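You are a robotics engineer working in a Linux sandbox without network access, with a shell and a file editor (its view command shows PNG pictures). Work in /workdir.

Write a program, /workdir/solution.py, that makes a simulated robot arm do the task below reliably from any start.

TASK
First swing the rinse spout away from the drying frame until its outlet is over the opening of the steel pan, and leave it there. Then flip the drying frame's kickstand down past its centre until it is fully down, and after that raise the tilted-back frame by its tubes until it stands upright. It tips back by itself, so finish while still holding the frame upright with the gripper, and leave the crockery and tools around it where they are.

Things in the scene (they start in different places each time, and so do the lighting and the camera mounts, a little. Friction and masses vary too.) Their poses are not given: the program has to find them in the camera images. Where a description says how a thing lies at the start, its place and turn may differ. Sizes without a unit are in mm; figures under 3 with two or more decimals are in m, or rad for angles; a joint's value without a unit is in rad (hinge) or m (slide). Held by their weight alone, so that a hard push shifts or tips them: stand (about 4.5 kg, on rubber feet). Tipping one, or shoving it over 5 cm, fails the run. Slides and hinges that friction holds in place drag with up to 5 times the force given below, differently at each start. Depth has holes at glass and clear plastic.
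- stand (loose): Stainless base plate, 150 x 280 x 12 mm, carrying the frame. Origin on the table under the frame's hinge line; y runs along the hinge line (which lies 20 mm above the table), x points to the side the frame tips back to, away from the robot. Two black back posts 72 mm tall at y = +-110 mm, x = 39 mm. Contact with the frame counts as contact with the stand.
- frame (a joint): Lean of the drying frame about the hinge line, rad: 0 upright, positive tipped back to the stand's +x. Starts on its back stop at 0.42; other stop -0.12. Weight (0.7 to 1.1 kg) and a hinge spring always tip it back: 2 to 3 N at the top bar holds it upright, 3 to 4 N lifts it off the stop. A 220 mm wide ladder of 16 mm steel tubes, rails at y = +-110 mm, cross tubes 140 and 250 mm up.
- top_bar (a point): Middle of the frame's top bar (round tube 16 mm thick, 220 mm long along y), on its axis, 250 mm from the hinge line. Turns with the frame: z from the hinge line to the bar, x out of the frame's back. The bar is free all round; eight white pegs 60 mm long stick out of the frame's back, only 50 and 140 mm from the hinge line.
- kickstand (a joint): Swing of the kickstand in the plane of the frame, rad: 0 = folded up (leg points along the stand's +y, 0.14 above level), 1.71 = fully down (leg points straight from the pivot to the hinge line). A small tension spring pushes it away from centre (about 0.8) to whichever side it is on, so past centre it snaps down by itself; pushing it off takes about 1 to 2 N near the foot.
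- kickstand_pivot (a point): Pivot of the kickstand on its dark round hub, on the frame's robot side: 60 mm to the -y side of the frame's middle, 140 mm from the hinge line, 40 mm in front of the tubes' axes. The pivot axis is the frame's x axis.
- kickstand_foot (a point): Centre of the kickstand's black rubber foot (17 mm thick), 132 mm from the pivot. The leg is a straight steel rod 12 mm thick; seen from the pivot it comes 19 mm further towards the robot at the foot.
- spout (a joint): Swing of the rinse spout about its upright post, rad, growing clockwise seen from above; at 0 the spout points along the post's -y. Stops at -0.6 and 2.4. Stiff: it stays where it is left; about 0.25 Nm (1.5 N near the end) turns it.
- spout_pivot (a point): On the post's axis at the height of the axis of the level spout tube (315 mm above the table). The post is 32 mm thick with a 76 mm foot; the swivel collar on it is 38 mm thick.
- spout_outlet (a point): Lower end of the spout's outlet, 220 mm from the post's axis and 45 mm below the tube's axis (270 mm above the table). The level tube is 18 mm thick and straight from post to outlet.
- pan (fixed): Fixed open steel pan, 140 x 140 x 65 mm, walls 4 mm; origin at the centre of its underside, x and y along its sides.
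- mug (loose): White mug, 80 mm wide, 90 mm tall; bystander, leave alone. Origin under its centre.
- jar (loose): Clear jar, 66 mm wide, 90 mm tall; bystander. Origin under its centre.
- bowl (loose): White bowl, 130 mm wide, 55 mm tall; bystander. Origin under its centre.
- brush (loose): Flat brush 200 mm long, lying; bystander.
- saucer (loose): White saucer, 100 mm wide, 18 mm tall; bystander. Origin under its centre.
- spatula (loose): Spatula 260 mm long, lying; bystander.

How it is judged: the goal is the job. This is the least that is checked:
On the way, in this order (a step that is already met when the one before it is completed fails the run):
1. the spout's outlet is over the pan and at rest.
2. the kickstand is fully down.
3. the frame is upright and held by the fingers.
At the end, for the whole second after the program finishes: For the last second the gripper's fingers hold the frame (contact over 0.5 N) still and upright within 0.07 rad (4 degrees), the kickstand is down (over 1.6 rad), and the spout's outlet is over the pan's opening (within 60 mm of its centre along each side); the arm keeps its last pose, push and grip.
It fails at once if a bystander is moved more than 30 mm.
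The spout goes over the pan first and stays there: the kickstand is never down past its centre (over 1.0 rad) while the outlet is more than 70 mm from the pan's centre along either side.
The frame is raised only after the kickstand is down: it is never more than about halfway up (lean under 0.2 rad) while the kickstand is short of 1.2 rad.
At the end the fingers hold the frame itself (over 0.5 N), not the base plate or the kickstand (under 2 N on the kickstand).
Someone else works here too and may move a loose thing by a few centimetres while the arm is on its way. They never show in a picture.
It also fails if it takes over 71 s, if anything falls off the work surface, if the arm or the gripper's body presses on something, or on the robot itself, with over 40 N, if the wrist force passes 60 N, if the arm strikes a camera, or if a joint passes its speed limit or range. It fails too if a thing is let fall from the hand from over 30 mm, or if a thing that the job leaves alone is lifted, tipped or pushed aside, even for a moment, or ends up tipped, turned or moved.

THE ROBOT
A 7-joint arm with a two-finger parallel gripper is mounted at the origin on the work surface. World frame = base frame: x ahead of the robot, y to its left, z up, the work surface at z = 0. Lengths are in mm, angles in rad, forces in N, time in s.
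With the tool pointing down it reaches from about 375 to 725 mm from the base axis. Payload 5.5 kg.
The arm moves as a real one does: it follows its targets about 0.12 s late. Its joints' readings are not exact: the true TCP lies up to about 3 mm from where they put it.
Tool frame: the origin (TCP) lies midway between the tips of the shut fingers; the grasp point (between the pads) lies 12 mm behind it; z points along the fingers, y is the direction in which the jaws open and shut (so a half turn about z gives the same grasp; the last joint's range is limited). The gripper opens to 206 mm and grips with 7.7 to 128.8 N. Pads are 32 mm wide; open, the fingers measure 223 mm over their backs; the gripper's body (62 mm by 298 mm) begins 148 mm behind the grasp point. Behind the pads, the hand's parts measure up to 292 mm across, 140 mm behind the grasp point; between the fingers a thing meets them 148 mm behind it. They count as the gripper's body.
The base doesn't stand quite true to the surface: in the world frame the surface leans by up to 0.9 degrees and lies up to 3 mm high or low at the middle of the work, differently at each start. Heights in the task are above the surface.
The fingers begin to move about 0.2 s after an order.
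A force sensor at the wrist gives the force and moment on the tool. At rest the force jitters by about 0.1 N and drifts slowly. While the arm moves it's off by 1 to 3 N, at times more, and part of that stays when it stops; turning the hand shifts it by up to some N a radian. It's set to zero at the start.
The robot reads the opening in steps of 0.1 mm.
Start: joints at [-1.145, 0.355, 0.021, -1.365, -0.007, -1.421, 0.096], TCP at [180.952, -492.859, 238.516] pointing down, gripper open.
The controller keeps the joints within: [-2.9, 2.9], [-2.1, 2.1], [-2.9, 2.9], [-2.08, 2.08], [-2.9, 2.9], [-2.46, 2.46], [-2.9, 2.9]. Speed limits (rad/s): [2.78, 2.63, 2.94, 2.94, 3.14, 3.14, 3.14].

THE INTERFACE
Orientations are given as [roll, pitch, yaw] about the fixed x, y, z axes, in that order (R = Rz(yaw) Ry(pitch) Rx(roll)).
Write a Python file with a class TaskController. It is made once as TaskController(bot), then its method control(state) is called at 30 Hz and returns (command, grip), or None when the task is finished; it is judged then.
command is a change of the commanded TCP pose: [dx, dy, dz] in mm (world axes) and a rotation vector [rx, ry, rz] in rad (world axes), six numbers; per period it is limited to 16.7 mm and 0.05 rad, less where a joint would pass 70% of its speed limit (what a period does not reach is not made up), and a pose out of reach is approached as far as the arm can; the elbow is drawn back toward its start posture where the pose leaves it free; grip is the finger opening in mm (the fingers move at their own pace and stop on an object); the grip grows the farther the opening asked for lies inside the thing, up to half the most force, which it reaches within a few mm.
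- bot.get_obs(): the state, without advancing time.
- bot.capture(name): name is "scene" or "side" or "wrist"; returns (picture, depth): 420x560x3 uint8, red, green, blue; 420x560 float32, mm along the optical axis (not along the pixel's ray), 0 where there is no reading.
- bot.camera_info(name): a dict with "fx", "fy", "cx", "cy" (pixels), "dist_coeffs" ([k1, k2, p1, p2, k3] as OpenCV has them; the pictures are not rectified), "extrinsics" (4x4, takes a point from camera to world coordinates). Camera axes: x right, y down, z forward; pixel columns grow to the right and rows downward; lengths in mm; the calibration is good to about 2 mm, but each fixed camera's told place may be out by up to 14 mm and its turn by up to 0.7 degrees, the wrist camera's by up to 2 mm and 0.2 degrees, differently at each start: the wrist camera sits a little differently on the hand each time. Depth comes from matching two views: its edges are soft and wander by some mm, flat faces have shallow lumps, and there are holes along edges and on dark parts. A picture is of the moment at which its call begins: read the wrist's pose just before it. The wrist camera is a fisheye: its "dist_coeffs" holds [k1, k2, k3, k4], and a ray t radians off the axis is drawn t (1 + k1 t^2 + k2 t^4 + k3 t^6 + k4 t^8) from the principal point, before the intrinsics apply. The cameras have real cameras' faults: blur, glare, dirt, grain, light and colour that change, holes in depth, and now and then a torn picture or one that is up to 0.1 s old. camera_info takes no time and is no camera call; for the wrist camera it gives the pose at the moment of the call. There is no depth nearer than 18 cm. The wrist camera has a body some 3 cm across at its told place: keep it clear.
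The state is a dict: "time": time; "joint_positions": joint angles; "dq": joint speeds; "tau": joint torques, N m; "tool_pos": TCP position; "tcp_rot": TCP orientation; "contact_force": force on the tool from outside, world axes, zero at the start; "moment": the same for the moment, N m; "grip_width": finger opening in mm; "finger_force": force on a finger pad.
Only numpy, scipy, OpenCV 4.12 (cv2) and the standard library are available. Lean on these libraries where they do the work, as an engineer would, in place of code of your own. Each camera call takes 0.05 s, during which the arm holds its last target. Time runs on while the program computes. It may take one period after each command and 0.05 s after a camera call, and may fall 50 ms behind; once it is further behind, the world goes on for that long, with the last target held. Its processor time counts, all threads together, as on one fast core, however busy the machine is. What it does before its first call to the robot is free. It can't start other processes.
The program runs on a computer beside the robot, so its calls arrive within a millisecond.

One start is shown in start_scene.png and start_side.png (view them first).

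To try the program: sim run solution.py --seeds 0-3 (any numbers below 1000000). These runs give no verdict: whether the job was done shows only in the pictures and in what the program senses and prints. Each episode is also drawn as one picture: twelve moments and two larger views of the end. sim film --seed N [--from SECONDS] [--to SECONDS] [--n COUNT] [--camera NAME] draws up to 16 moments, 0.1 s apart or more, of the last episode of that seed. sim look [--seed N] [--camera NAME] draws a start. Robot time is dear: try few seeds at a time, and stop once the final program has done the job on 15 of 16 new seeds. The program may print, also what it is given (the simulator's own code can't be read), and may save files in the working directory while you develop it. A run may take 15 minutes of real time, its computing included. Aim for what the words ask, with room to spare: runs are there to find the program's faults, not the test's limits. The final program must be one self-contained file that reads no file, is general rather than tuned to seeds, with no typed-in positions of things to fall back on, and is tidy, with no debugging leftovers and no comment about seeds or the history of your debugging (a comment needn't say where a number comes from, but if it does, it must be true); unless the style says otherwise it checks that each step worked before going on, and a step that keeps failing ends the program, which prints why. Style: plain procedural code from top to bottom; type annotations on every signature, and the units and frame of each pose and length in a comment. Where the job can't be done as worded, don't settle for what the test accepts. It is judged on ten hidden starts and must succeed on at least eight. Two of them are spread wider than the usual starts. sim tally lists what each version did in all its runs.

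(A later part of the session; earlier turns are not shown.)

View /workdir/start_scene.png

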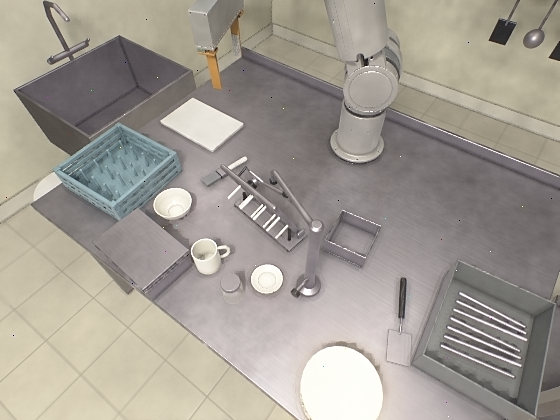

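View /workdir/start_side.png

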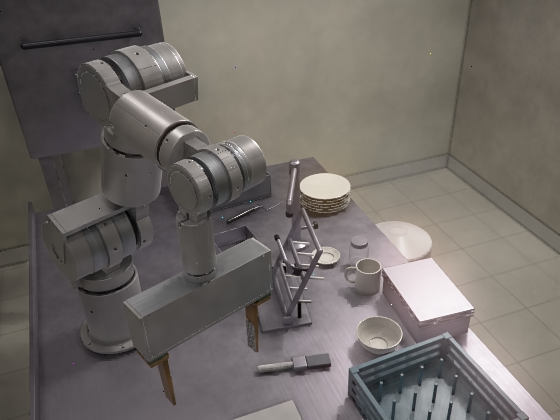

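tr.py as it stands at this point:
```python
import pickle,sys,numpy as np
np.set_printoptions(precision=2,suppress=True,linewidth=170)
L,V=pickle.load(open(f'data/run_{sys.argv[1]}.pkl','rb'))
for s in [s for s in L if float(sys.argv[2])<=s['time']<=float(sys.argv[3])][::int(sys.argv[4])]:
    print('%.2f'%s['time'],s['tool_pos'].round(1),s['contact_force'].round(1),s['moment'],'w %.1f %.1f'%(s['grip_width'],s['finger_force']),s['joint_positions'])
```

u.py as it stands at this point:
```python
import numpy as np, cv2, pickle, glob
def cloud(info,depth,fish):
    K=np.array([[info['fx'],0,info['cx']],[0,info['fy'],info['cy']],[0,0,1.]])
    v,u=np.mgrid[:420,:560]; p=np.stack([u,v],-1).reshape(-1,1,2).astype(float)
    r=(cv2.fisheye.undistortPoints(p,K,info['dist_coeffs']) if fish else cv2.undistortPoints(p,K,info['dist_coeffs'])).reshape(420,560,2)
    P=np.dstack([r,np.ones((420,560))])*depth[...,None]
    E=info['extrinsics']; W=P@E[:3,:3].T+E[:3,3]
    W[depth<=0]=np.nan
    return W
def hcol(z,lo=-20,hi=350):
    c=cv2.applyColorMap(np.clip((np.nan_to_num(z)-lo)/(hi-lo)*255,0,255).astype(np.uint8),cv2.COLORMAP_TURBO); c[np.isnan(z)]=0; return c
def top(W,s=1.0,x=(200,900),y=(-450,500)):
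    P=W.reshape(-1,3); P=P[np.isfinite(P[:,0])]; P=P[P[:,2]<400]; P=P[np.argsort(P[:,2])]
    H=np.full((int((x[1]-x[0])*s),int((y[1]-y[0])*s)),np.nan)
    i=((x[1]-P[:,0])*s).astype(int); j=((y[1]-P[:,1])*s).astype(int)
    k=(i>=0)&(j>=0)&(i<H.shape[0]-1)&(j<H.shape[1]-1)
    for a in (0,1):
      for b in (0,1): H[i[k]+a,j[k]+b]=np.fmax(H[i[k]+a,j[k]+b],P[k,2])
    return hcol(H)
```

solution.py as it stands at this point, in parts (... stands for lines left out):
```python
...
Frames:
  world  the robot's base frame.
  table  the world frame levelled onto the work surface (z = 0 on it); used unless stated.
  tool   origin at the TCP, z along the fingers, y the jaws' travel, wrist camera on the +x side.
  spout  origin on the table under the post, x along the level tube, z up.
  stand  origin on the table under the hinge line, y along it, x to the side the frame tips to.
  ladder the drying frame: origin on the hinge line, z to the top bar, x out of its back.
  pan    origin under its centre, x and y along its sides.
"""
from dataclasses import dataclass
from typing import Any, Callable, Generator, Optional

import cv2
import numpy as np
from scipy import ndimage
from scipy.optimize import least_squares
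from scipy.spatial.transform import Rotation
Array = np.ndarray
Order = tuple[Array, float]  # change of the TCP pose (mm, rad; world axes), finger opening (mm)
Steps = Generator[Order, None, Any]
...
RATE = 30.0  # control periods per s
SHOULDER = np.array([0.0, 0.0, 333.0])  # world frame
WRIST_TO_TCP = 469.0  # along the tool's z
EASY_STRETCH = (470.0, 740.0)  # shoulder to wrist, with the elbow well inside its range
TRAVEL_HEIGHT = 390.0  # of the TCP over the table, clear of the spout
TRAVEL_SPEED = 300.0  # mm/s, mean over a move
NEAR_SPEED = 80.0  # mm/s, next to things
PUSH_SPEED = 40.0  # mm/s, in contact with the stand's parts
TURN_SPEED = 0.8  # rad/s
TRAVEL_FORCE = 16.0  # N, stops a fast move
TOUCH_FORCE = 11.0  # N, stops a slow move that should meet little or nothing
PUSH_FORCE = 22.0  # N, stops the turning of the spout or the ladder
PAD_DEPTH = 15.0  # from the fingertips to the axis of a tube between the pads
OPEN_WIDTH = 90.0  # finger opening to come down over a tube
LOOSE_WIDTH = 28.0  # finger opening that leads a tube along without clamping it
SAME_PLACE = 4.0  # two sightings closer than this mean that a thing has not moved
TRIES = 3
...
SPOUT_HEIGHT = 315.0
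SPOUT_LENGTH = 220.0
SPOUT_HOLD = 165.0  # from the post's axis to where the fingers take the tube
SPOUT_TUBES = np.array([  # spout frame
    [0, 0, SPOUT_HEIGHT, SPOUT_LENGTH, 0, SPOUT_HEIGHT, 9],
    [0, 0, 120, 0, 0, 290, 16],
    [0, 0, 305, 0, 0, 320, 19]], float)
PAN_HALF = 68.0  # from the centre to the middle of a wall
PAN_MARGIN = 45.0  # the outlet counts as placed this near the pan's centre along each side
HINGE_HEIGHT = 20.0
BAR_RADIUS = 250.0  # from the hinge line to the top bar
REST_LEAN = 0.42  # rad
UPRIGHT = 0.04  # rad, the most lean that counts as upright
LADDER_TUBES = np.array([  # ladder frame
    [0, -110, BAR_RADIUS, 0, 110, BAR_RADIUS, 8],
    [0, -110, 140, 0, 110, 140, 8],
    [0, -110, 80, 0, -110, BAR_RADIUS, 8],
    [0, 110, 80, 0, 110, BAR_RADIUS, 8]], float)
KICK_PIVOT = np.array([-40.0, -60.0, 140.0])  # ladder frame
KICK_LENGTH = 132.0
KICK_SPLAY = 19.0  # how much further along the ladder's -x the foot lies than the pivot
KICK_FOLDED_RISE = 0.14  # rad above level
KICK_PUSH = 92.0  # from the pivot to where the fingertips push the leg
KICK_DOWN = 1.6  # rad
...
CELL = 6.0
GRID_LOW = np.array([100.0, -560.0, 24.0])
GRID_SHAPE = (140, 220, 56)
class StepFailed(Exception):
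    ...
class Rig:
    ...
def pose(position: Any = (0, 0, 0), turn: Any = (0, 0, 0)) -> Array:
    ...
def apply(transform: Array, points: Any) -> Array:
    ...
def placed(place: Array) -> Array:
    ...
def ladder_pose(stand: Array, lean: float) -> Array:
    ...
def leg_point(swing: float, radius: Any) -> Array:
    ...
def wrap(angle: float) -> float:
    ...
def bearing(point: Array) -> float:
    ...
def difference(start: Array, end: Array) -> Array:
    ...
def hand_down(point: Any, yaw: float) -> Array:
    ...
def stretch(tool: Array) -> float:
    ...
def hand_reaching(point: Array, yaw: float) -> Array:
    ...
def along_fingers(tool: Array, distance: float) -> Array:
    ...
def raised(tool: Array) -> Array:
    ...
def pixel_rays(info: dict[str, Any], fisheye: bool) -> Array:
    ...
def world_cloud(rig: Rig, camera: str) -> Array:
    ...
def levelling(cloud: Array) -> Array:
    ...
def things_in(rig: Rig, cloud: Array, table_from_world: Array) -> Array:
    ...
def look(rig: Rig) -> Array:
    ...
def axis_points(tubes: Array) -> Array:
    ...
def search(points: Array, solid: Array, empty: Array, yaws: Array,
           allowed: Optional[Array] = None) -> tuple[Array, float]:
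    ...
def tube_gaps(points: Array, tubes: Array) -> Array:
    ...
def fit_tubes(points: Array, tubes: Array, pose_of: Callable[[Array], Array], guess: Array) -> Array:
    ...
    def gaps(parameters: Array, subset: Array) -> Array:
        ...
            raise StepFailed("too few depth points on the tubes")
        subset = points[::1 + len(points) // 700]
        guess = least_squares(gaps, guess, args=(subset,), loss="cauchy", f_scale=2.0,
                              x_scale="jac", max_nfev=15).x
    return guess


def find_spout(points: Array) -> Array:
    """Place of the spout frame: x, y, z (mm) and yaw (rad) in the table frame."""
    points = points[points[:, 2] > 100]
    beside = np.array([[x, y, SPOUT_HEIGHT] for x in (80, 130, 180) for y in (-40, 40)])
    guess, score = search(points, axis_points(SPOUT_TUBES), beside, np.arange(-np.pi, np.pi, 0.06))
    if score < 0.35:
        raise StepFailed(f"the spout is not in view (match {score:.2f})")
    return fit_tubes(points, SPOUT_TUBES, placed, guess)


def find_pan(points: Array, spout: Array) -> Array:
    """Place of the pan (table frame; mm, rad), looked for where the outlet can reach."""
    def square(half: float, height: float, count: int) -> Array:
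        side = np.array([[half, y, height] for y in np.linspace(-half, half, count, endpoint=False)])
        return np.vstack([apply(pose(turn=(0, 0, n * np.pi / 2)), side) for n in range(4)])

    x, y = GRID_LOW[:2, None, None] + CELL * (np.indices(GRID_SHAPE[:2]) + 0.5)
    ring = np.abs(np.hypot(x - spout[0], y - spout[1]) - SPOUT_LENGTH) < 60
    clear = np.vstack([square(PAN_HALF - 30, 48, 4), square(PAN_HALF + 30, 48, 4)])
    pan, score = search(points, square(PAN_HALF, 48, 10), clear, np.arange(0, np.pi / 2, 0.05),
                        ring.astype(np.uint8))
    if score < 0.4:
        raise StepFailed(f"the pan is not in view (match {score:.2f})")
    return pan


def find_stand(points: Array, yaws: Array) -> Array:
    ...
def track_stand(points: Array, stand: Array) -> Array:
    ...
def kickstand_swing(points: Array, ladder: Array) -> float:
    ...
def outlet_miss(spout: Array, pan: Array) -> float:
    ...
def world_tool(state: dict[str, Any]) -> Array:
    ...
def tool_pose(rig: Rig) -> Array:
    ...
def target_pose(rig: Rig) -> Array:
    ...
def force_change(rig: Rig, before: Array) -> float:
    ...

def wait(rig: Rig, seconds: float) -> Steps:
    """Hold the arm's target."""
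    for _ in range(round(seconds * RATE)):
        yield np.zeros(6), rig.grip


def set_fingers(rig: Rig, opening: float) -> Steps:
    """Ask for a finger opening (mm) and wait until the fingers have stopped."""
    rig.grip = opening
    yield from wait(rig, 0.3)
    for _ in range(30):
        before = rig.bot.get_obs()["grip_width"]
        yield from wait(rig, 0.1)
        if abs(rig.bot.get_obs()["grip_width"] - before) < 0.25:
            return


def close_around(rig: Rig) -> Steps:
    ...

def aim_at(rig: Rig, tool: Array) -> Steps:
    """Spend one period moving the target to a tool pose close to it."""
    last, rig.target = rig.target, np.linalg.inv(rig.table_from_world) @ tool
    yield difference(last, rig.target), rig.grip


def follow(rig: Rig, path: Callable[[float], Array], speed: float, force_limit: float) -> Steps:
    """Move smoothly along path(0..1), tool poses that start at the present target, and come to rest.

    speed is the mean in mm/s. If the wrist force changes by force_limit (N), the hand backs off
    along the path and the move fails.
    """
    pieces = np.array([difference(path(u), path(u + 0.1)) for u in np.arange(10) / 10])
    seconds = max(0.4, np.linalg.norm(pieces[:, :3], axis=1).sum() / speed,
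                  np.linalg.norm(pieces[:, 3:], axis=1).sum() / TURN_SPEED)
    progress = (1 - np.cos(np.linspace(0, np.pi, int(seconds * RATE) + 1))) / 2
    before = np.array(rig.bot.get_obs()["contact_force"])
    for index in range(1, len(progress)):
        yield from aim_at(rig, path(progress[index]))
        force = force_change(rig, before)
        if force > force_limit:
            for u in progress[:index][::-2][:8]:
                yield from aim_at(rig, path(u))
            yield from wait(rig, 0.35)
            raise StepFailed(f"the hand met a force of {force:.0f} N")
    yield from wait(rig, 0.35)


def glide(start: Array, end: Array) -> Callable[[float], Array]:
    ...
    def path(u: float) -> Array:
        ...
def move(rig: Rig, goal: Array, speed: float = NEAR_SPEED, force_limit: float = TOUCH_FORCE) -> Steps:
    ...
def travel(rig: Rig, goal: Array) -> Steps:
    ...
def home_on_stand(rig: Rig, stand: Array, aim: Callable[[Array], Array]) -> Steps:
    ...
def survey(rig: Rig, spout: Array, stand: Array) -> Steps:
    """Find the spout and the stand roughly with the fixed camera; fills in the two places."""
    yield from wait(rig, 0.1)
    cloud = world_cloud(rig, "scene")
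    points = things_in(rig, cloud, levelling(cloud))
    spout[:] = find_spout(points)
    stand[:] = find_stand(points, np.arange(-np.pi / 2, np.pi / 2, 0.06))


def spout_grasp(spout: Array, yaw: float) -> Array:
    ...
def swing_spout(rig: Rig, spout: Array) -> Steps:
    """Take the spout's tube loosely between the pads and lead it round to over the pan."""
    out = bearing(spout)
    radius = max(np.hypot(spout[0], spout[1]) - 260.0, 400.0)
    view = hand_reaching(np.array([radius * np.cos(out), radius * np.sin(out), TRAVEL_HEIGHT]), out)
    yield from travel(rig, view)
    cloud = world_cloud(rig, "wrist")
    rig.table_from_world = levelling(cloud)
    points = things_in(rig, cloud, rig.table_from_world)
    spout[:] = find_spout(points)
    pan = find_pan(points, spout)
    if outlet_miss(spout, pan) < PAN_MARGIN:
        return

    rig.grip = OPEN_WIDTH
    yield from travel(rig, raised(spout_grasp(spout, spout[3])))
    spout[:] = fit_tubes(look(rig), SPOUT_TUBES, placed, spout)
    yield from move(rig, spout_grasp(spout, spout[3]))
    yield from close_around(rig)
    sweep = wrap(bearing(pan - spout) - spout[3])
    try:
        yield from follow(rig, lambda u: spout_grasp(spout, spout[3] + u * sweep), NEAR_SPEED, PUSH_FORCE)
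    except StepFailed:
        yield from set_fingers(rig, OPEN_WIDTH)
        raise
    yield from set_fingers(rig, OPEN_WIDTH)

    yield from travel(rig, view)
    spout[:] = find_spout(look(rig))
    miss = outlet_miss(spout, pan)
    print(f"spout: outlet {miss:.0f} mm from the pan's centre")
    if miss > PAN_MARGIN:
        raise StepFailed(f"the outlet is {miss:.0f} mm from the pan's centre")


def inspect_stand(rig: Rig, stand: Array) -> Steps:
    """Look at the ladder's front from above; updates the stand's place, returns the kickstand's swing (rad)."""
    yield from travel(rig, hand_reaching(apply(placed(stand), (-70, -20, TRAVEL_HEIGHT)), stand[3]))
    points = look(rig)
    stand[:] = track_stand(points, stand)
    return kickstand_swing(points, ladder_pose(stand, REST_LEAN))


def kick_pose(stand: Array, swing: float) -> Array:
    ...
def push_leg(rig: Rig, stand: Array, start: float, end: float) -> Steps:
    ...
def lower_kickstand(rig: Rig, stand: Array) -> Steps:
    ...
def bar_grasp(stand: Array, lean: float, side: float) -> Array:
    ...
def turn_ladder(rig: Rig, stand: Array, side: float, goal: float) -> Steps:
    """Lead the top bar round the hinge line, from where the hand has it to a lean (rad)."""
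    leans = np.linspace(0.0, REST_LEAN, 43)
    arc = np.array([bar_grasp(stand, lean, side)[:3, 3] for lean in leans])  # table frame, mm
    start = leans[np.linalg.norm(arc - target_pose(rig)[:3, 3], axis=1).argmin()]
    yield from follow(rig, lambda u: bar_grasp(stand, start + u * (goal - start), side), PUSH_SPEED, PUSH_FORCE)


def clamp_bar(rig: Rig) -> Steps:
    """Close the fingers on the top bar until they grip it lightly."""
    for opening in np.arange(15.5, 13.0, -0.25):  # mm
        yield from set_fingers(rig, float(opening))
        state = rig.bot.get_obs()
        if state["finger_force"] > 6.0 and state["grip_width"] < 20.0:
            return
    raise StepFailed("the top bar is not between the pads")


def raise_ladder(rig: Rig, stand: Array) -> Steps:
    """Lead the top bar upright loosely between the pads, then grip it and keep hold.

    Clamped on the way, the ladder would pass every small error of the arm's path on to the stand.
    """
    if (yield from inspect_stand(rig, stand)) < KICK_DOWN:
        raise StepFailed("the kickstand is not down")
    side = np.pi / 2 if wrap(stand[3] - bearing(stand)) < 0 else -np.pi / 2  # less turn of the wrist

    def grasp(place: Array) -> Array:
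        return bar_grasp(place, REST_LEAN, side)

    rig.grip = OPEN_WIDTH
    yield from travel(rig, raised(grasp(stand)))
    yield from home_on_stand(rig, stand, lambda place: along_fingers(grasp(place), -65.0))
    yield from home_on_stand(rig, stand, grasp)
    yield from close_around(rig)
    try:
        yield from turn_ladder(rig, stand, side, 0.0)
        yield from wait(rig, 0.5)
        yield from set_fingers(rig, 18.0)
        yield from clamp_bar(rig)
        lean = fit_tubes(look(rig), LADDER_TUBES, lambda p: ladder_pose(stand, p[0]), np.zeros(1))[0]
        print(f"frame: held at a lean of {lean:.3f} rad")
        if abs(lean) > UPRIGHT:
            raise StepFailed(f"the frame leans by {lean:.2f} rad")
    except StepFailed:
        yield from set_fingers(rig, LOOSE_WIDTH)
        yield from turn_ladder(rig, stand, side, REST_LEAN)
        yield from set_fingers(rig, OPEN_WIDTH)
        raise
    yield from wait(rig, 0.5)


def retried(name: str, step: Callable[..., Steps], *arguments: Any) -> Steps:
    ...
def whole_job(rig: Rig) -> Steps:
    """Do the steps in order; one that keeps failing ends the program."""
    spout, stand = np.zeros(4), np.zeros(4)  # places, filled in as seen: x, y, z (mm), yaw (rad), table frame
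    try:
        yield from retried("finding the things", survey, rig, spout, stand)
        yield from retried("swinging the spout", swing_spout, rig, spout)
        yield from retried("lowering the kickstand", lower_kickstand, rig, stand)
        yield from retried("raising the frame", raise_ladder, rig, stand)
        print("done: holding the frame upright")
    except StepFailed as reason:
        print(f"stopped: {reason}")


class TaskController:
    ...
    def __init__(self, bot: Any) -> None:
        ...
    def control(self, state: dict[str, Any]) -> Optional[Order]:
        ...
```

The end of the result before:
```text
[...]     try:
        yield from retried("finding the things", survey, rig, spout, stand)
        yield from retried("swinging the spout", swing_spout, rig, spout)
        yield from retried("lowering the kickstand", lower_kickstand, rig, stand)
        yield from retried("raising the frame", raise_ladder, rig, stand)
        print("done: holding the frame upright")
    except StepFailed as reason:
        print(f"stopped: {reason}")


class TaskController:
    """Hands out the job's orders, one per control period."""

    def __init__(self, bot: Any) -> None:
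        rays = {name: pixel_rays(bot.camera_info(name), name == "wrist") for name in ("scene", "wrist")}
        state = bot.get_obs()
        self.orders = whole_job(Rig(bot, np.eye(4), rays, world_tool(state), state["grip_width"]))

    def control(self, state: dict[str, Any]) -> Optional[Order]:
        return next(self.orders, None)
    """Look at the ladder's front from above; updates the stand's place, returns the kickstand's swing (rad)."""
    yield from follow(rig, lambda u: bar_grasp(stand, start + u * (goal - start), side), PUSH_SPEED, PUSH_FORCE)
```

```bash
cd /workdir; cat > ed5.py <<'E'
exec(open('ed.py').read().split('rep("EASY')[0])
rep('''"""Look at the ladder's front from above; updates the stand's place, returns the kickstand's swing (rad)."""''','''"""Look at the ladder's front; updates the stand's place and returns the kickstand's swing (rad)."""''')
rep("(goal - start), side), PUSH_SPEED, PUSH_FORCE)","(goal - start), side),\n                      PUSH_SPEED, PUSH_FORCE)")
rep("""  pan    origin under its centre, x and y along its sides.
""","""  pan    origin under its centre, x and y along its sides.
A place (the arrays named spout, stand and pan) is x, y, z in mm and yaw in rad, in the table frame.
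""")
rep("# places, filled in as seen: x, y, z (mm), yaw (rad), table frame","# places, filled in by the survey")
rep("260.0, 400.0)\n","260.0, 400.0)  # mm from the base: pan and post in view\n")
open('solution.py','w').write(s)
E
python3 ed5.py; sim run solution.py --seeds 1000-1007
```

```text
seed 1000: ran (41.11 s, 0.88 s of it while the program computed)
  peaks (forces smoothed over 0.04 s; joint_speed as a share of its limit): {'wrist_N': 7.59, 'joint_speed': 0.47}; upsets: ['stand was moved 30 mm at 16.8 s']
  printed:
    spout: outlet 9 mm from the pan's centre
    kickstand: at 1.71 rad
    frame: held at a lean of 0.002 rad
    done: holding the frame upright
seed 1001: ran (43.69 s, 0.84 s of it while the program computed)
  peaks (forces smoothed over 0.04 s; joint_speed as a share of its limit): {'wrist_N': 5.78, 'joint_speed': 0.51}; upsets: ['stand was moved 31 mm at 21.2 s']
  printed:
    spout: outlet 7 mm from the pan's centre
    kickstand: at 1.70 rad
    frame: held at a lean of -0.005 rad
    done: holding the frame upright
seed 1002: ran (41.67 s, 0.88 s of it while the program computed)
  peaks (forces smoothed over 0.04 s; joint_speed as a share of its limit): {'wrist_N': 7.97, 'joint_speed': 0.47}
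  printed:
    spout: outlet 185 mm from the pan's centre
    swinging the spout, try 1 of 3: the outlet is 185 mm from the pan's centre
    kickstand: at 1.72 rad
    frame: held at a lean of 0.001 rad
    done: holding the frame upright
seed 1003: ran (40.92 s, 0.83 s of it while the program computed)
  peaks (forces smoothed over 0.04 s; joint_speed as a share of its limit): {'wrist_N': 9.4, 'joint_speed': 0.49}; upsets: ['stand was moved 34 mm at 17.7 s']
  printed:
    spout: outlet 10 mm from the pan's centre
    kickstand: at 1.72 rad
    frame: held at a lean of 0.000 rad
    done: holding the frame upright
seed 1004: ran (40.23 s, 0.75 s of it while the program computed)
  peaks (forces smoothed over 0.04 s; joint_speed as a share of its limit): {'wrist_N': 9.34, 'joint_speed': 0.49}; upsets: ['stand was moved 32 mm at 17.4 s']
  printed:
    spout: outlet 11 mm from the pan's centre
    kickstand: at 1.71 rad
    frame: held at a lean of -0.001 rad
    done: holding the frame upright
seed 1005: ran (41.74 s, 0.76 s of it while the program computed)
  peaks (forces smoothed over 0.04 s; joint_speed as a share of its limit): {'wrist_N': 7.7, 'joint_speed': 0.51}
  printed:
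    spout: outlet 22 mm from the pan's centre
    kickstand: at 1.73 rad
    frame: held at a lean of 0.003 rad
    done: holding the frame upright
seed 1006: ran (42.94 s, 0.81 s of it while the program computed)
  peaks (forces smoothed over 0.04 s; joint_speed as a share of its limit): {'wrist_N': 5.81, 'joint_speed': 0.48}; upsets: ['stand was moved 27 mm at 19.4 s']
  printed:
    spout: outlet 22 mm from the pan's centre
    kickstand: at 1.71 rad
    frame: held at a lean of -0.001 rad
    done: holding the frame upright
seed 1007: ran (43.29 s, 0.86 s of it while the program computed)
  peaks (forces smoothed over 0.04 s; joint_speed as a share of its limit): {'wrist_N': 23.52, 'joint_speed': 0.48}; upsets: ['stand was moved 19 mm at 19.0 s']
  printed:
    spout: outlet 17 mm from the pan's centre
    kickstand: at 1.71 rad
    frame: held at a lean of -0.003 rad
    done: holding the frame upright
seed 1000 drawn, picture: /workdir/pics/film_51_1000.png
seed 1001 drawn, picture: /workdir/pics/film_51_1001.png
seed 1002 drawn, picture: /workdir/pics/film_51_1002.png
seed 1003 drawn, picture: /workdir/pics/film_51_1003.png
seed 1004 drawn, picture: /workdir/pics/film_51_1004.png
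seed 1005 drawn, picture: /workdir/pics/film_51_1005.png
seed 1006 drawn, picture: /workdir/pics/film_51_1006.png
seed 1007 drawn, picture: /workdir/pics/film_51_1007.png
8 run
```

```bash
cd /workdir; cat solution.py tail.py > dbg.py; sim run dbg.py --seeds 1002,1007 > o.txt; sed -n '1,26p' o.txt; grep "end F" o.txt; sed -n '/^seed 1007: /,$p' o.txt
```

```text
seed 1002: ran (40.71 s, 0.71 s of it while the program computed)
  peaks (forces smoothed over 0.04 s; joint_speed as a share of its limit): {'wrist_N': 7.81, 'joint_speed': 0.47}
  printed:
    [0.99]  0.3 fit_tubes [597.83 237.1    3.46  -1.45]
    [0.92]  0.4 fit_tubes [ 515.39 -155.07   -6.82   -0.57]
      1.7    mv [ 181. -493.  390.] err [-0.6  0.4 -1.1] F [-0.   0.4  2.7] q4 -1.37..-0.95 q6 -1.83 q7 0.12 w 205.7 ff 0.0
      4.5    mv [372. 147. 390.] err [ 1.4  1.3 -0.9] F [-0.6  4.5  1. ] q4 -1.40..-0.95 q6 -1.83 q7 0.13 w 205.7 ff 0.0
    [1.00]  4.7 fit_tubes [612.52 223.68   1.87  -1.41]
    [0.96]  4.7 find_pan [421.  139.    0.    0.4]
      6.8    mv [628.  60. 390.] err [-0.1  2.8 -0.7] F [-2.1  2.4 -0.5] q4 -1.39..-1.07 q6 -1.76 q7 -1.45 w 90.0 ff 0.0
      6.9 fit_tubes [611.33 225.55   1.09  -1.42]
      8.4    mv [639.  63. 301.] err [-0.1  0.5 -1.1] F [-0.4  1.2 -0.9] q4 -1.07..-1.06 q6 -1.55 q7 -1.46 w 90.0 ff 0.0
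     12.5    mv [461. 157. 301.] err [ 0.6  0.1 -0.5] F [ 6.3 -0.3  3.1] q4 -1.30..-1.00 q6 -1.67 q7 0.01 w 28.1 ff 1.2
     14.2    mv [461. 157. 390.] err [ 0.5  0.8 -0.1] F [-1.4 -0.4 -3.6] q4 -1.30..-1.03 q6 -1.82 q7 0.02 w 90.0 ff 0.0
     14.9    mv [372. 147. 390.] err [-0.5  1.4 -0.4] F [5.6 1.1 0.6] q4 -1.29..-1.04 q6 -1.82 q7 0.13 w 90.0 ff 0.0
    [0.69] 15.1 fit_tubes [611.48 224.33   1.8   -2.7 ]
    spout: outlet 11 mm from the pan's centre
     16.6    mv [ 446. -134.  383.] err [-3.5 -2.7  0.5] F [ 3.4 -3.6  0.1] q4 -1.28..-1.07 q6 -1.78 q7 0.35 w 0.4 ff 0.0
    [0.98] 16.8 fit_tubes [ 533.12 -167.28   -1.82   -0.55]
     16.8 kickstand_swing -0.057
     19.9    mv [ 566. -157.  199.] err [-0.3 -1.3  0.9] F [ 1.4 -0.5 -0.4] q4 -1.27..-1.08 q6 -1.79 q7 0.24 w 0.4 ff 0.0
    [0.93] 20.1 fit_tubes [ 532.8  -166.76   -0.29   -0.55]
     21.8    mv [ 549. -142.  152.] err [-0.6 -0.4 -0.9] F [-0.5 -2.   1.2] q4 -1.43..-1.27 q6 -1.36 q7 0.24 w 0.4 ff 0.2
    [0.62] 22.0 fit_tubes [ 532.87 -166.47   -0.58   -0.55]
     23.8    mv [ 516. -156.  106.] err [-0.2  0.8 -0.6] F [-0.8 -0.8  0.7] q4 -1.58..-1.43 q6 -1.21 q7 0.16 w 0.4 ff 0.0
     25.9    mv [ 493. -193.  390.] err [-0.5  0.6 -1.2] F [-0.9  0.2 -2.6] q4 -1.58..-0.94 q6 -1.83 q7 0.31 w 0.4 ff 0.0
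    1067.04 end F [-1.    0.46  5.68] w 15.729 ff 10.444833487272263
    1076.21 end F [  4.25  -2.63 -11.2 ] w 15.729 ff 10.317606925964355
seed 1007: ran (43.19 s, 0.76 s of it while the program computed)
  peaks (forces smoothed over 0.04 s; joint_speed as a share of its limit): {'wrist_N': 21.75, 'joint_speed': 0.48}; upsets: ['stand was moved 19 mm at 18.8 s']
  printed:
    [0.99]  0.3 fit_tubes [607.74 365.76  -0.22  -1.61]
    [0.96]  0.4 fit_tubes [597.44 -83.94  -6.12  -0.61]
      1.7    mv [ 181. -493.  390.] err [-0.6  0.4 -0.9] F [-0.6 -0.4  2.4] q4 -1.37..-0.95 q6 -1.83 q7 0.12 w 205.7 ff 0.0
      4.8    mv [385. 232. 390.] err [ 0.2  1.9 -1.7] F [ 4.  -2.2  0.8] q4 -1.30..-0.95 q6 -1.83 q7 0.17 w 205.7 ff 0.0
    [0.99]  5.1 fit_tubes [612.04 362.07   1.65  -1.59]
    [0.97]  5.1 find_pan [409.   343.     0.     0.05]
      6.7    mv [599. 194. 390.] err [-0.2  1.6 -0.6] F [1.8 3.  0.6] q4 -1.28..-1.14 q6 -1.77 q7 -1.06 w 90.0 ff 0.0
      6.8 fit_tubes [608.57 363.92   0.65  -1.59]
      8.3    mv [607. 200. 301.] err [-0.3  0.7 -1.3] F [ 0.7  0.4 -1.6] q4 -1.14..-1.12 q6 -1.51 q7 -1.06 w 90.0 ff 0.0
     12.7    mv [444. 347. 301.] err [ 1.2  0.7 -0.1] F [ 6.7 -6.1  5.1] q4 -1.17..-1.06 q6 -1.62 q7 0.67 w 28.1 ff 2.7
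     14.4    mv [444. 347. 390.] err [-0.5  0.2 -2.9] F [ 1.1  0.6 -4.3] q4 -1.11..-1.00 q6 -1.71 q7 0.68 w 90.0 ff 0.0
     15.2    mv [385. 232. 390.] err [-0.6  1.6  0.3] F [ 2.   4.1 -1.4] q4 -1.22..-1.00 q6 -1.75 q7 0.13 w 90.0 ff 0.0
    [0.99] 15.4 fit_tubes [611.39 362.53   1.24  -3.04]
    spout: outlet 17 mm from the pan's centre
     17.2    mv [528. -61. 384.] err [-1.5 -2.6  0.8] F [-1.5 -2.9 -1.2] q4 -1.21..-0.93 q6 -1.79 q7 0.55 w 0.4 ff 0.0
    [0.98] 17.4 fit_tubes [605.32 -88.09  -1.19  -0.6 ]
     17.4 kickstand_swing -0.046
     20.4    mv [638. -79. 198.] err [-0.  -1.   0.8] F [ 1.1  0.3 -1. ] q4 -1.17..-0.94 q6 -1.79 q7 0.44 w 0.4 ff 0.0
    [0.95] 20.7 fit_tubes [612.57 -69.54   0.32  -0.6 ]
     21.4    mv [645. -60. 200.] err [-1.6 -1.  -0.4] F [-0.  -1.6 -0.4] q4 -1.17..-1.16 q6 -1.34 q7 0.49 w 0.4 ff 0.0
    [0.93] 21.6 fit_tubes [612.09 -70.24   0.02  -0.6 ]
     23.3    mv [629. -46. 152.] err [-0.3  0.4 -0.7] F [-0.3 -1.3  2. ] q4 -1.32..-1.16 q6 -1.34 q7 0.49 w 0.4 ff 0.2
    [0.60] 23.5 fit_tubes [612.4  -69.14  -0.07  -0.59]
     25.3    mv [596. -59. 106.] err [-0.2  0.5 -0.5] F [0.7 1.2 0. ] q4 -1.49..-1.32 q6 -1.20 q7 0.43 w 0.4 ff 0.0
     27.4    mv [571. -94. 390.] err [-0.   0.7 -1.9] F [-1.1  0.9 -2.2] q4 -1.49..-1.03 q6 -1.66 q7 0.56 w 0.4 ff 0.0
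     28.1    mv [543. -47. 390.] err [-0.6 -2.2 -0.4] F [ 0.2 -3.1  0.2] q4 -1.03..-1.01 q6 -1.75 q7 0.64 w 0.4 ff 0.0
    [0.99] 28.3 fit_tubes [612.56 -71.79  -0.82  -0.59]
     28.3 kickstand_swing 1.706
    kickstand: at 1.71 rad
     29.0    mv [543. -49. 389.] err [ 0.3  0.7 -0.3] F [ 0.6 -0.4 -0.3] q4 -1.01..-1.01 q6 -1.75 q7 0.63 w 0.4 ff 0.0
    [0.99] 29.2 fit_tubes [613.08 -71.37  -0.87  -0.59]
     29.2 kickstand_swing 1.714
     31.6    mv [ 669. -123.  390.] err [0.5 3.3 0.1] F [2.5 1.9 0.9] q4 -1.17..-1.01 q6 -1.75 q7 -1.04 w 90.0 ff 0.0
     33.2    mv [ 689. -127.  291.] err [-0.6 -0.3 -0.5] F [-0.5  1.2  0.6] q4 -1.17..-1.05 q6 -1.40 q7 -1.02 w 90.0 ff 0.0
    [0.78] 33.4 fit_tubes [611.09 -65.13  -0.82  -0.59]
     34.1    mv [ 687. -121.  291.] err [ 0.   0.6 -0.4] F [-0.7  0.2 -0.5] q4 -1.05..-1.04 q6 -1.41 q7 -1.02 w 90.0 ff 0.0
    [0.75] 34.3 fit_tubes [610.96 -66.01  -0.63  -0.6 ]
     35.4    mv [ 699. -124.  227.] err [0.5 0.3 0.3] F [ 1.  -0.   2.4] q4 -1.14..-1.04 q6 -1.41 q7 -1.03 w 90.0 ff 0.0
    [0.65] 35.6 fit_tubes [611.2  -66.07  -0.25  -0.59]
     39.8    mv [611. -66. 255.] err [ 0.6 -0.3  0.2] F [ 1.  -5.5  1.4] q4 -1.14..-1.06 q6 -1.55 q7 -0.96 w 28.1 ff 0.9
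     41.4 fit_tubes [-0.]
    frame: held at a lean of -0.003 rad
    done: holding the frame upright
    1076.21 end F [  4.25  -2.63 -11.2 ] w 15.729 ff 10.317606925964355
seed 1002 drawn, picture: /workdir/pics/film_53_1002.png
seed 1007 drawn, picture: /workdir/pics/film_53_1007.png
2 run
```

```bash
cd /workdir; python3 tr.py 1076.21 39.6 43 2; python3 -c "
from u import *
L,V=pickle.load(open('data/run_1067.04.pkl','rb')); v=min(V,key=lambda v:abs(v[0]-15.1))
cv2.imwrite('m.png',top(v[1],1.5,(300,800),(-100,450)))"
```

View /workdir/m.png

```text
39.61 [606.7 -61.7 250.9] [ 4.9  0.7 -1.3] [ 0.07 -0.54 -0.16] w 28.1 0.9 [-0.1   0.52  0.14 -1.07 -0.07 -1.55 -0.96]
39.67 [606.9 -62.3 251.5] [ 5.  -0.4 -1.2] [-0.13 -0.53 -0.17] w 28.1 0.9 [-0.1   0.52  0.14 -1.07 -0.07 -1.55 -0.96]
39.74 [607.3 -63.1 252. ] [ 5.4  0.  -1. ] [-0.08 -0.57 -0.16] w 28.1 1.0 [-0.1   0.52  0.14 -1.07 -0.07 -1.55 -0.96]
39.81 [607.5 -63.7 252.4] [ 5.4  0.1 -1.4] [-0.07 -0.57 -0.16] w 28.1 0.9 [-0.1   0.52  0.13 -1.07 -0.07 -1.55 -0.96]
39.88 [607.6 -64.  252.6] [ 5.3  0.1 -1.6] [-0.09 -0.53 -0.16] w 28.1 0.9 [-0.1   0.52  0.13 -1.07 -0.07 -1.55 -0.96]
39.94 [607.8 -64.1 252.7] [ 5.3 -0.2 -1.4] [-0.07 -0.56 -0.15] w 28.1 0.9 [-0.1   0.52  0.13 -1.07 -0.07 -1.55 -0.96]
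40.01 [607.9 -64.3 252.8] [ 5.3 -0.1 -1.5] [-0.01 -0.59 -0.13] w 28.1 0.9 [-0.1   0.52  0.13 -1.07 -0.07 -1.55 -0.96]
40.08 [607.9 -64.4 252.8] [ 5.5  0.  -1.1] [ 0.03 -0.63 -0.14] w 28.1 0.9 [-0.1   0.52  0.13 -1.07 -0.07 -1.55 -0.96]
40.14 [608.  -64.5 252.9] [ 5.7  0.4 -1. ] [ 0.08 -0.67 -0.13] w 28.1 1.0 [-0.1   0.52  0.13 -1.07 -0.07 -1.55 -0.96]
40.21 [608.  -64.7 252.9] [ 5.7  0.6 -0.6] [ 0.1  -0.71 -0.14] w 28.1 1.0 [-0.1   0.52  0.13 -1.07 -0.07 -1.55 -0.96]
40.27 [608.  -64.7 252.9] [ 5.6  0.1 -1.3] [-0.03 -0.63 -0.13] w 28.1 1.0 [-0.1   0.52  0.13 -1.07 -0.07 -1.55 -0.96]
40.34 [608.  -64.6 252.9] [ 5.5 -0.3 -1.7] [-0.1  -0.56 -0.15] w 28.1 1.0 [-0.1   0.52  0.13 -1.07 -0.07 -1.55 -0.96]
40.41 [607.9 -64.6 252.9] [ 5.4 -0.5 -1.8] [-0.07 -0.59 -0.14] w 28.1 1.0 [-0.1   0.52  0.13 -1.07 -0.07 -1.55 -0.96]
40.48 [607.9 -64.6 252.9] [ 5.5 -0.1 -1.9] [-0.05 -0.61 -0.15] w 28.1 1.0 [-0.1   0.52  0.13 -1.07 -0.07 -1.55 -0.96]
40.54 [607.9 -64.6 252.9] [ 4.6 -1.2 -1.3] [-0.38 -0.4  -0.17] w 28.1 1.0 [-0.1   0.52  0.13 -1.07 -0.07 -1.55 -0.96]
40.61 [607.9 -64.6 252.9] [ 5.1 -0.6  2. ] [-0.19 -0.55 -0.15] w 21.5 0.9 [-0.1   0.52  0.13 -1.07 -0.07 -1.55 -0.96]
40.67 [607.9 -64.6 252.9] [ 5.3 -0.6  2.6] [-0.17 -0.62 -0.13] w 18.8 1.0 [-0.1   0.52  0.13 -1.07 -0.07 -1.55 -0.96]
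40.74 [607.9 -64.6 252.9] [ 5.4 -0.4  2.4] [-0.16 -0.63 -0.13] w 18.2 1.1 [-0.1   0.52  0.13 -1.07 -0.07 -1.55 -0.96]
40.81 [607.9 -64.6 252.9] [ 5.7 -0.5  2.4] [-0.14 -0.66 -0.13] w 18.1 1.1 [-0.1   0.52  0.13 -1.07 -0.07 -1.55 -0.96]
40.88 [607.8 -64.6 252.9] [ 5.5 -0.2  2.4] [-0.1  -0.68 -0.15] w 18.1 1.1 [-0.1   0.52  0.13 -1.07 -0.07 -1.55 -0.96]
40.94 [607.8 -64.6 252.9] [ 5.6 -0.4  2.4] [-0.11 -0.69 -0.15] w 18.1 1.1 [-0.1   0.52  0.13 -1.07 -0.07 -1.55 -0.96]
41.01 [607.8 -64.6 252.9] [ 5.1 -1.3  2.1] [-0.36 -0.49 -0.17] w 18.1 1.1 [-0.1   0.52  0.13 -1.07 -0.07 -1.55 -0.96]
41.08 [607.8 -64.6 253. ] [ 5.  -1.2  2.4] [-0.35 -0.49 -0.16] w 16.8 1.0 [-0.1   0.52  0.13 -1.07 -0.07 -1.55 -0.96]
41.14 [607.8 -64.6 253. ] [ 5.  -1.3  3. ] [-0.37 -0.53 -0.15] w 15.9 4.2 [-0.1   0.52  0.13 -1.07 -0.07 -1.55 -0.96]
41.21 [607.8 -64.6 253. ] [ 5.  -1.2  2.8] [-0.34 -0.54 -0.16] w 15.7 9.9 [-0.09  0.52  0.13 -1.07 -0.07 -1.55 -0.96]
41.42 [607.8 -64.6 253. ] [ 5.1 -1.1  2. ] [-0.27 -0.53 -0.15] w 15.7 10.3 [-0.09  0.52  0.13 -1.07 -0.07 -1.55 -0.96]
41.49 [607.8 -64.6 253. ] [ 4.5 -2.1 -2.6] [-0.51 -0.37 -0.16] w 15.7 10.3 [-0.09  0.52  0.13 -1.07 -0.07 -1.55 -0.96]
41.56 [607.8 -64.6 253. ] [ 4.4 -1.7 -3.3] [-0.57 -0.33 -0.18] w 15.7 10.3 [-0.09  0.52  0.13 -1.07 -0.07 -1.55 -0.96]
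41.62 [607.8 -64.5 253. ] [ 3.7 -3.3 -3.9] [-0.95 -0.11 -0.18] w 15.7 10.3 [-0.09  0.52  0.13 -1.07 -0.07 -1.55 -0.96]
41.69 [607.8 -64.6 253.1] [ 4.3 -2.5 -6.3] [-0.68 -0.29 -0.16] w 15.7 10.3 [-0.09  0.52  0.13 -1.07 -0.07 -1.55 -0.96]
41.76 [607.8 -64.6 253.1] [ 4.4 -2.3 -8.4] [-0.67 -0.27 -0.15] w 15.7 10.3 [-0.09  0.52  0.13 -1.07 -0.07 -1.55 -0.96]
41.83 [607.8 -64.6 253.1] [ 4.2 -2.4 -9.7] [-0.69 -0.23 -0.17] w 15.7 10.3 [-0.09  0.52  0.13 -1.07 -0.07 -1.55 -0.96]
41.89 [607.9 -64.6 253.1] [  4.3  -2.6 -11.2] [-0.77 -0.2  -0.16] w 15.7 10.3 [-0.09  0.52  0.13 -1.07 -0.07 -1.55 -0.96]
```

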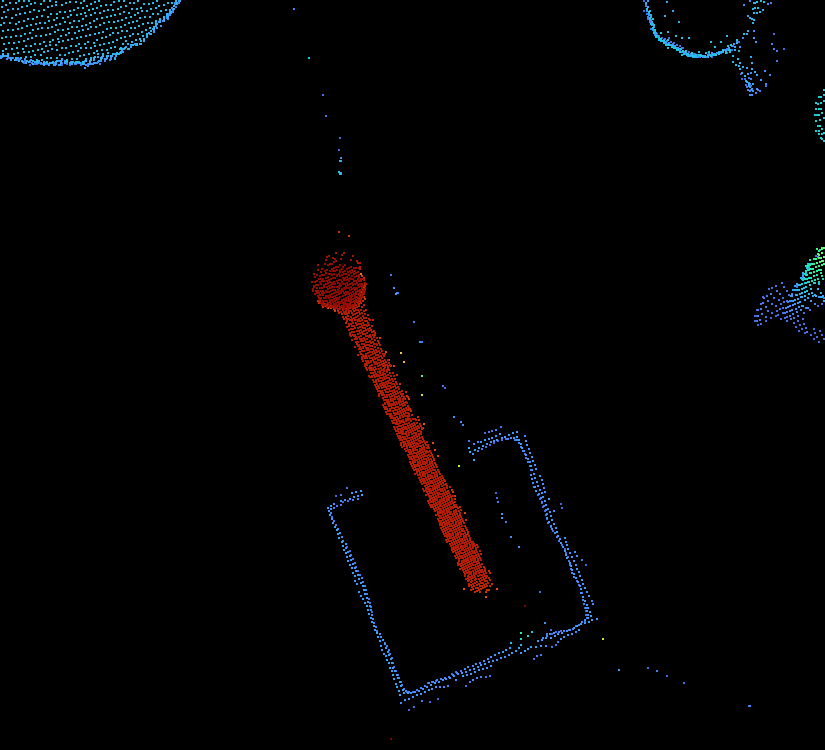

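```bash
cd /workdir; cat > ed6.py <<'E'
exec(open('ed.py').read().split('rep("EASY')[0])
rep('''def find_spout(points: Array) -> Array:
    """Place of the spout frame: x, y, z (mm) and yaw (rad) in the table frame."""
''','''def ring_mask(centre: Array, radius: float) -> Array:
    """The grid's columns that lie within 60 mm of a circle (table frame, mm)."""
    x, y = GRID_LOW[:2, None, None] + CELL * (np.indices(GRID_SHAPE[:2]) + 0.5)
    return (np.abs(np.hypot(x - centre[0], y - centre[1]) - radius) < 60).astype(np.uint8)


def find_spout(points: Array, known: Optional[Array] = None) -> Array:
    """Place of the spout (table frame; mm, rad).

    A known place pins the post's end: seen along its length, the tube hides the post.
    """
''')
rep('''    guess, score = search(points, axis_points(SPOUT_TUBES), beside, np.arange(-np.pi, np.pi, 0.06))
''','''    guess, score = search(points, axis_points(SPOUT_TUBES), beside, np.arange(-np.pi, np.pi, 0.06),
                          None if known is None else ring_mask(known, 0.0))
''')
between("    x, y = GRID_LOW[:2, None, None] + CELL * (np.indices(GRID_SHAPE[:2]) + 0.5)\n    ring","    clear = ","")
rep("ring.astype(np.uint8))","ring_mask(spout, SPOUT_LENGTH))")
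rep("    spout[:] = find_spout(points)\n    pan","    spout[:] = find_spout(points, spout)\n    pan")
rep("find_spout(look(rig))","find_spout(look(rig), spout)")
rep("def set_fingers(",'''def settle(rig: Rig) -> Steps:
    """Wait, 5 s at most, until the elbow has stopped creeping back to its start posture."""
    for _ in range(10):
        before = np.array(rig.bot.get_obs()["joint_positions"])
        yield from wait(rig, 0.5)
        if np.abs(rig.bot.get_obs()["joint_positions"] - before).max() < 0.001:  # rad
            return


def set_fingers(''')
rep("def follow(",'''def give_way(rig: Rig, before: Array, seconds: float) -> Steps:
    """Let the hand drift with whatever force has come on top of an earlier reading (N, world axes)."""
    for _ in range(round(seconds * RATE)):
        extra = rig.bot.get_obs()["contact_force"] - before
        shift = 0.006 * (extra - np.clip(extra, -1.5, 1.5))  # mm
        yield from aim_at(rig, rig.table_from_world @ pose(shift) @ rig.target)


def follow(''')
between("def clamp_bar","def raise_ladder",'''def clamp_bar(rig: Rig) -> Steps:
    """Close the fingers on the top bar until they grip it lightly, without straining the stand."""
    yield from set_fingers(rig, 18.0)
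    yield from settle(rig)
    loose_force = np.array(rig.bot.get_obs()["contact_force"])
    for opening in np.arange(15.5, 13.0, -0.25):  # mm
        yield from set_fingers(rig, float(opening))
        state = rig.bot.get_obs()
        if state["finger_force"] > 6.0 and state["grip_width"] < 20.0:
            yield from give_way(rig, loose_force, 2.0)
            return
    raise StepFailed("the top bar is not between the pads")


''')
rep('''        yield from wait(rig, 0.5)
        yield from set_fingers(rig, 18.0)
''','')
rep('''        raise
    yield from wait(rig, 0.5)
''','''        raise
''')
open('solution.py','w').write(s)
E
python3 ed6.py; cat solution.py tail.py > dbg.py; sim run dbg.py --seeds 1002,1007,16 > o.txt;  grep -vE "mv|fit_tubes|find_pan|_swing" o.txt; python3 tr.py 1076.21 39.8 50 6;  python3 tr.py 1085.45 38 50 6
```

```text
seed 1002: ran (45.18 s, 0.72 s of it while the program computed)
  peaks (forces smoothed over 0.04 s; joint_speed as a share of its limit): {'wrist_N': 5.8, 'joint_speed': 0.47}
  printed:
    spout: outlet 11 mm from the pan's centre
    kickstand: at 1.71 rad
    frame: held at a lean of 0.000 rad
    done: holding the frame upright
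    1067.04 end F [-0.33  1.62  3.25] w 15.729 ff 10.41757732629776
seed 1007: ran (45.24 s, 0.81 s of it while the program computed)
  peaks (forces smoothed over 0.04 s; joint_speed as a share of its limit): {'wrist_N': 12.08, 'joint_speed': 0.48}; upsets: ['stand was moved 19 mm at 18.9 s']
  printed:
    spout: outlet 17 mm from the pan's centre
    kickstand: at 1.71 rad
    frame: held at a lean of 0.001 rad
    done: holding the frame upright
    1076.21 end F [ 3.01 -3.21 12.07] w 15.729 ff 10.315835773944855
seed 16: ran (42.78 s, 0.67 s of it while the program computed)
  peaks (forces smoothed over 0.04 s; joint_speed as a share of its limit): {'wrist_N': 10.57, 'joint_speed': 0.52}; upsets: ['stand was moved 20 mm at 18.3 s']
  printed:
    spout: outlet 6 mm from the pan's centre
    kickstand: at 1.71 rad
    frame: held at a lean of 0.003 rad
    done: holding the frame upright
    1085.45 end F [ 0.04 -5.48  8.48] w 15.729 ff 10.858843624591827
seed 16 drawn, picture: /workdir/pics/film_56_16.png
seed 1002 drawn, picture: /workdir/pics/film_56_1002.png
seed 1007 drawn, picture: /workdir/pics/film_56_1007.png
3 run
39.81 [607.5 -63.8 252.4] [ 5.5  0.1 -1.4] [-0.06 -0.58 -0.16] w 28.1 0.9 [-0.1   0.52  0.13 -1.07 -0.07 -1.55 -0.96]
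40.01 [607.8 -64.4 252.8] [ 5.4 -0.  -1.4] [-0.   -0.6  -0.13] w 28.1 0.9 [-0.1   0.52  0.13 -1.07 -0.07 -1.55 -0.96]
40.21 [607.9 -64.8 253. ] [ 6.1  0.9 -0.1] [ 0.21 -0.84 -0.14] w 18.5 1.0 [-0.1   0.51  0.13 -1.07 -0.07 -1.55 -0.96]
40.41 [607.9 -64.7 253. ] [ 5.8  0.1 -1. ] [ 0.09 -0.72 -0.13] w 18.1 1.0 [-0.1   0.51  0.13 -1.07 -0.07 -1.55 -0.96]
40.61 [607.8 -64.6 253. ] [ 5.5 -0.2 -0.7] [-0.06 -0.63 -0.15] w 18.1 1.0 [-0.1   0.51  0.13 -1.07 -0.07 -1.55 -0.96]
40.81 [607.8 -64.6 253. ] [ 5.8 -0.2 -0.9] [-0.06 -0.64 -0.13] w 18.1 1.0 [-0.1   0.51  0.13 -1.07 -0.07 -1.55 -0.96]
41.01 [607.7 -64.6 253. ] [ 5.8 -0.1 -1.1] [-0.   -0.66 -0.15] w 18.1 1.0 [-0.1   0.51  0.13 -1.07 -0.07 -1.55 -0.96]
41.21 [607.7 -64.6 253. ] [ 5.8  0.1 -1.3] [ 0.05 -0.68 -0.14] w 18.1 1.0 [-0.1   0.51  0.13 -1.07 -0.07 -1.55 -0.96]
41.41 [607.6 -64.6 253. ] [ 5.9  0.3 -1.2] [ 0.11 -0.72 -0.14] w 18.1 1.0 [-0.1   0.51  0.13 -1.07 -0.07 -1.55 -0.96]
41.61 [608.  -64.9 253.3] [ 4.9 -1.3 -2.1] [-0.35 -0.42 -0.16] w 16.2 1.0 [-0.1   0.51  0.13 -1.07 -0.07 -1.55 -0.96]
41.81 [608.1 -64.9 253.4] [ 5.2 -0.9 -5.2] [-0.24 -0.44 -0.16] w 15.7 10.3 [-0.1   0.51  0.13 -1.07 -0.07 -1.55 -0.96]
42.01 [608.1 -64.9 253.4] [ 4.2 -2.1 -5. ] [-0.59 -0.21 -0.16] w 15.7 10.3 [-0.09  0.51  0.13 -1.07 -0.07 -1.55 -0.96]
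42.21 [608.  -64.8 253.4] [ 4.4 -2.  -6. ] [-0.62 -0.22 -0.17] w 15.7 10.3 [-0.09  0.51  0.13 -1.07 -0.07 -1.55 -0.96]
42.41 [608.  -64.8 253.4] [ 4.4 -2.3 -6. ] [-0.64 -0.18 -0.18] w 15.7 10.3 [-0.09  0.51  0.13 -1.07 -0.07 -1.55 -0.96]
42.61 [608.3 -64.9 253.4] [ 3.7 -2.5 -6.8] [-0.78 -0.01 -0.17] w 15.7 10.3 [-0.09  0.51  0.13 -1.07 -0.07 -1.55 -0.96]
42.81 [608.4 -65.  253.4] [ 3.2 -3.1 -6.7] [-0.94  0.09 -0.16] w 15.7 10.3 [-0.09  0.51  0.13 -1.07 -0.07 -1.54 -0.96]
43.01 [608.5 -65.1 253.4] [ 2.4 -4.3 -7.3] [-1.19  0.33 -0.18] w 15.7 10.3 [-0.09  0.51  0.13 -1.07 -0.07 -1.54 -0.96]
43.21 [608.8 -65.2 253.3] [ 2.6 -3.4  2.9] [-0.99  0.23 -0.17] w 15.7 10.3 [-0.09  0.52  0.13 -1.07 -0.07 -1.54 -0.96]
43.41 [608.8 -65.3 253.3] [ 2.7 -3.2  2.9] [-0.93  0.2  -0.18] w 15.7 10.3 [-0.09  0.52  0.13 -1.07 -0.07 -1.54 -0.96]
43.61 [608.8 -65.2 253.3] [ 1.9 -4.9  3.7] [-1.43  0.47 -0.17] w 15.7 10.3 [-0.09  0.52  0.13 -1.07 -0.07 -1.54 -0.96]
38.00 [ 531.9 -184.7  261.7] [ 0.6 -2.9 -0.3] [-0.74 -0.4   0.02] w 28.1 1.0 [-0.28  0.42  0.07 -1.2  -0.04 -1.52  1.55]
38.20 [ 532.  -184.7  261.7] [ 0.9 -0.9  1.3] [-0.21 -0.51  0.05] w 21.5 0.9 [-0.28  0.42  0.07 -1.2  -0.04 -1.52  1.55]
38.40 [ 532.  -184.7  261.7] [ 1.2 -0.8  1.9] [-0.22 -0.59  0.04] w 18.1 1.1 [-0.28  0.42  0.07 -1.2  -0.04 -1.52  1.55]
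38.60 [ 532.  -184.7  261.7] [ 1.2 -0.9  1.7] [-0.22 -0.6   0.05] w 18.1 1.1 [-0.28  0.42  0.07 -1.2  -0.04 -1.52  1.55]
38.80 [ 531.7 -184.6  261.8] [ 1.  -1.   0.6] [-0.28 -0.54  0.05] w 18.1 1.1 [-0.28  0.42  0.07 -1.2  -0.04 -1.52  1.55]
39.00 [ 531.7 -184.6  261.8] [ 0.9 -1.2  0.6] [-0.29 -0.52  0.05] w 18.1 1.1 [-0.28  0.42  0.07 -1.2  -0.04 -1.52  1.55]
39.20 [ 531.7 -184.6  261.8] [ 0.8 -0.9  1.6] [-0.33 -0.54  0.04] w 16.2 1.1 [-0.28  0.42  0.07 -1.2  -0.04 -1.52  1.55]
39.40 [ 531.7 -184.6  261.8] [ 0.8 -1.3  2.8] [-0.39 -0.56  0.15] w 15.7 10.9 [-0.28  0.42  0.07 -1.2  -0.04 -1.52  1.55]
39.60 [ 531.8 -184.5  261.8] [-0.4 -7.8  3.5] [-2.24 -0.21  0.14] w 15.7 10.8 [-0.28  0.42  0.07 -1.2  -0.04 -1.52  1.55]
39.80 [ 531.8 -184.5  261.8] [-0.5 -7.6  3.5] [-2.25 -0.22  0.13] w 15.7 10.8 [-0.28  0.42  0.07 -1.2  -0.04 -1.52  1.55]
40.00 [ 531.8 -184.5  261.8] [-0.4 -7.7  3.4] [-2.24 -0.22  0.12] w 15.7 10.8 [-0.28  0.42  0.07 -1.2  -0.04 -1.52  1.55]
40.20 [ 531.8 -184.5  261.8] [-0.3 -7.6  3.6] [-2.25 -0.22  0.14] w 15.7 10.8 [-0.28  0.42  0.07 -1.2  -0.04 -1.52  1.55]
40.40 [ 531.8 -184.5  261.8] [-0.3 -7.6  3.6] [-2.25 -0.21  0.14] w 15.7 10.8 [-0.28  0.42  0.07 -1.2  -0.04 -1.52  1.55]
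40.60 [ 531.8 -184.5  261.8] [-0.5 -7.7  3.3] [-2.25 -0.21  0.13] w 15.7 10.8 [-0.28  0.42  0.07 -1.2  -0.04 -1.52  1.55]
40.80 [ 531.9 -184.5  261.8] [-0.4 -7.4  5.7] [-2.1  -0.26  0.14] w 15.7 10.8 [-0.28  0.42  0.07 -1.2  -0.04 -1.52  1.55]
41.00 [ 531.9 -184.6  261.8] [ 0.  -6.4  7. ] [-1.85 -0.31  0.15] w 15.7 10.9 [-0.28  0.42  0.07 -1.2  -0.04 -1.52  1.55]
41.20 [ 531.9 -184.6  261.8] [ 0.1 -5.8  7.5] [-1.7  -0.35  0.14] w 15.7 10.9 [-0.28  0.42  0.07 -1.2  -0.04 -1.52  1.55]
```

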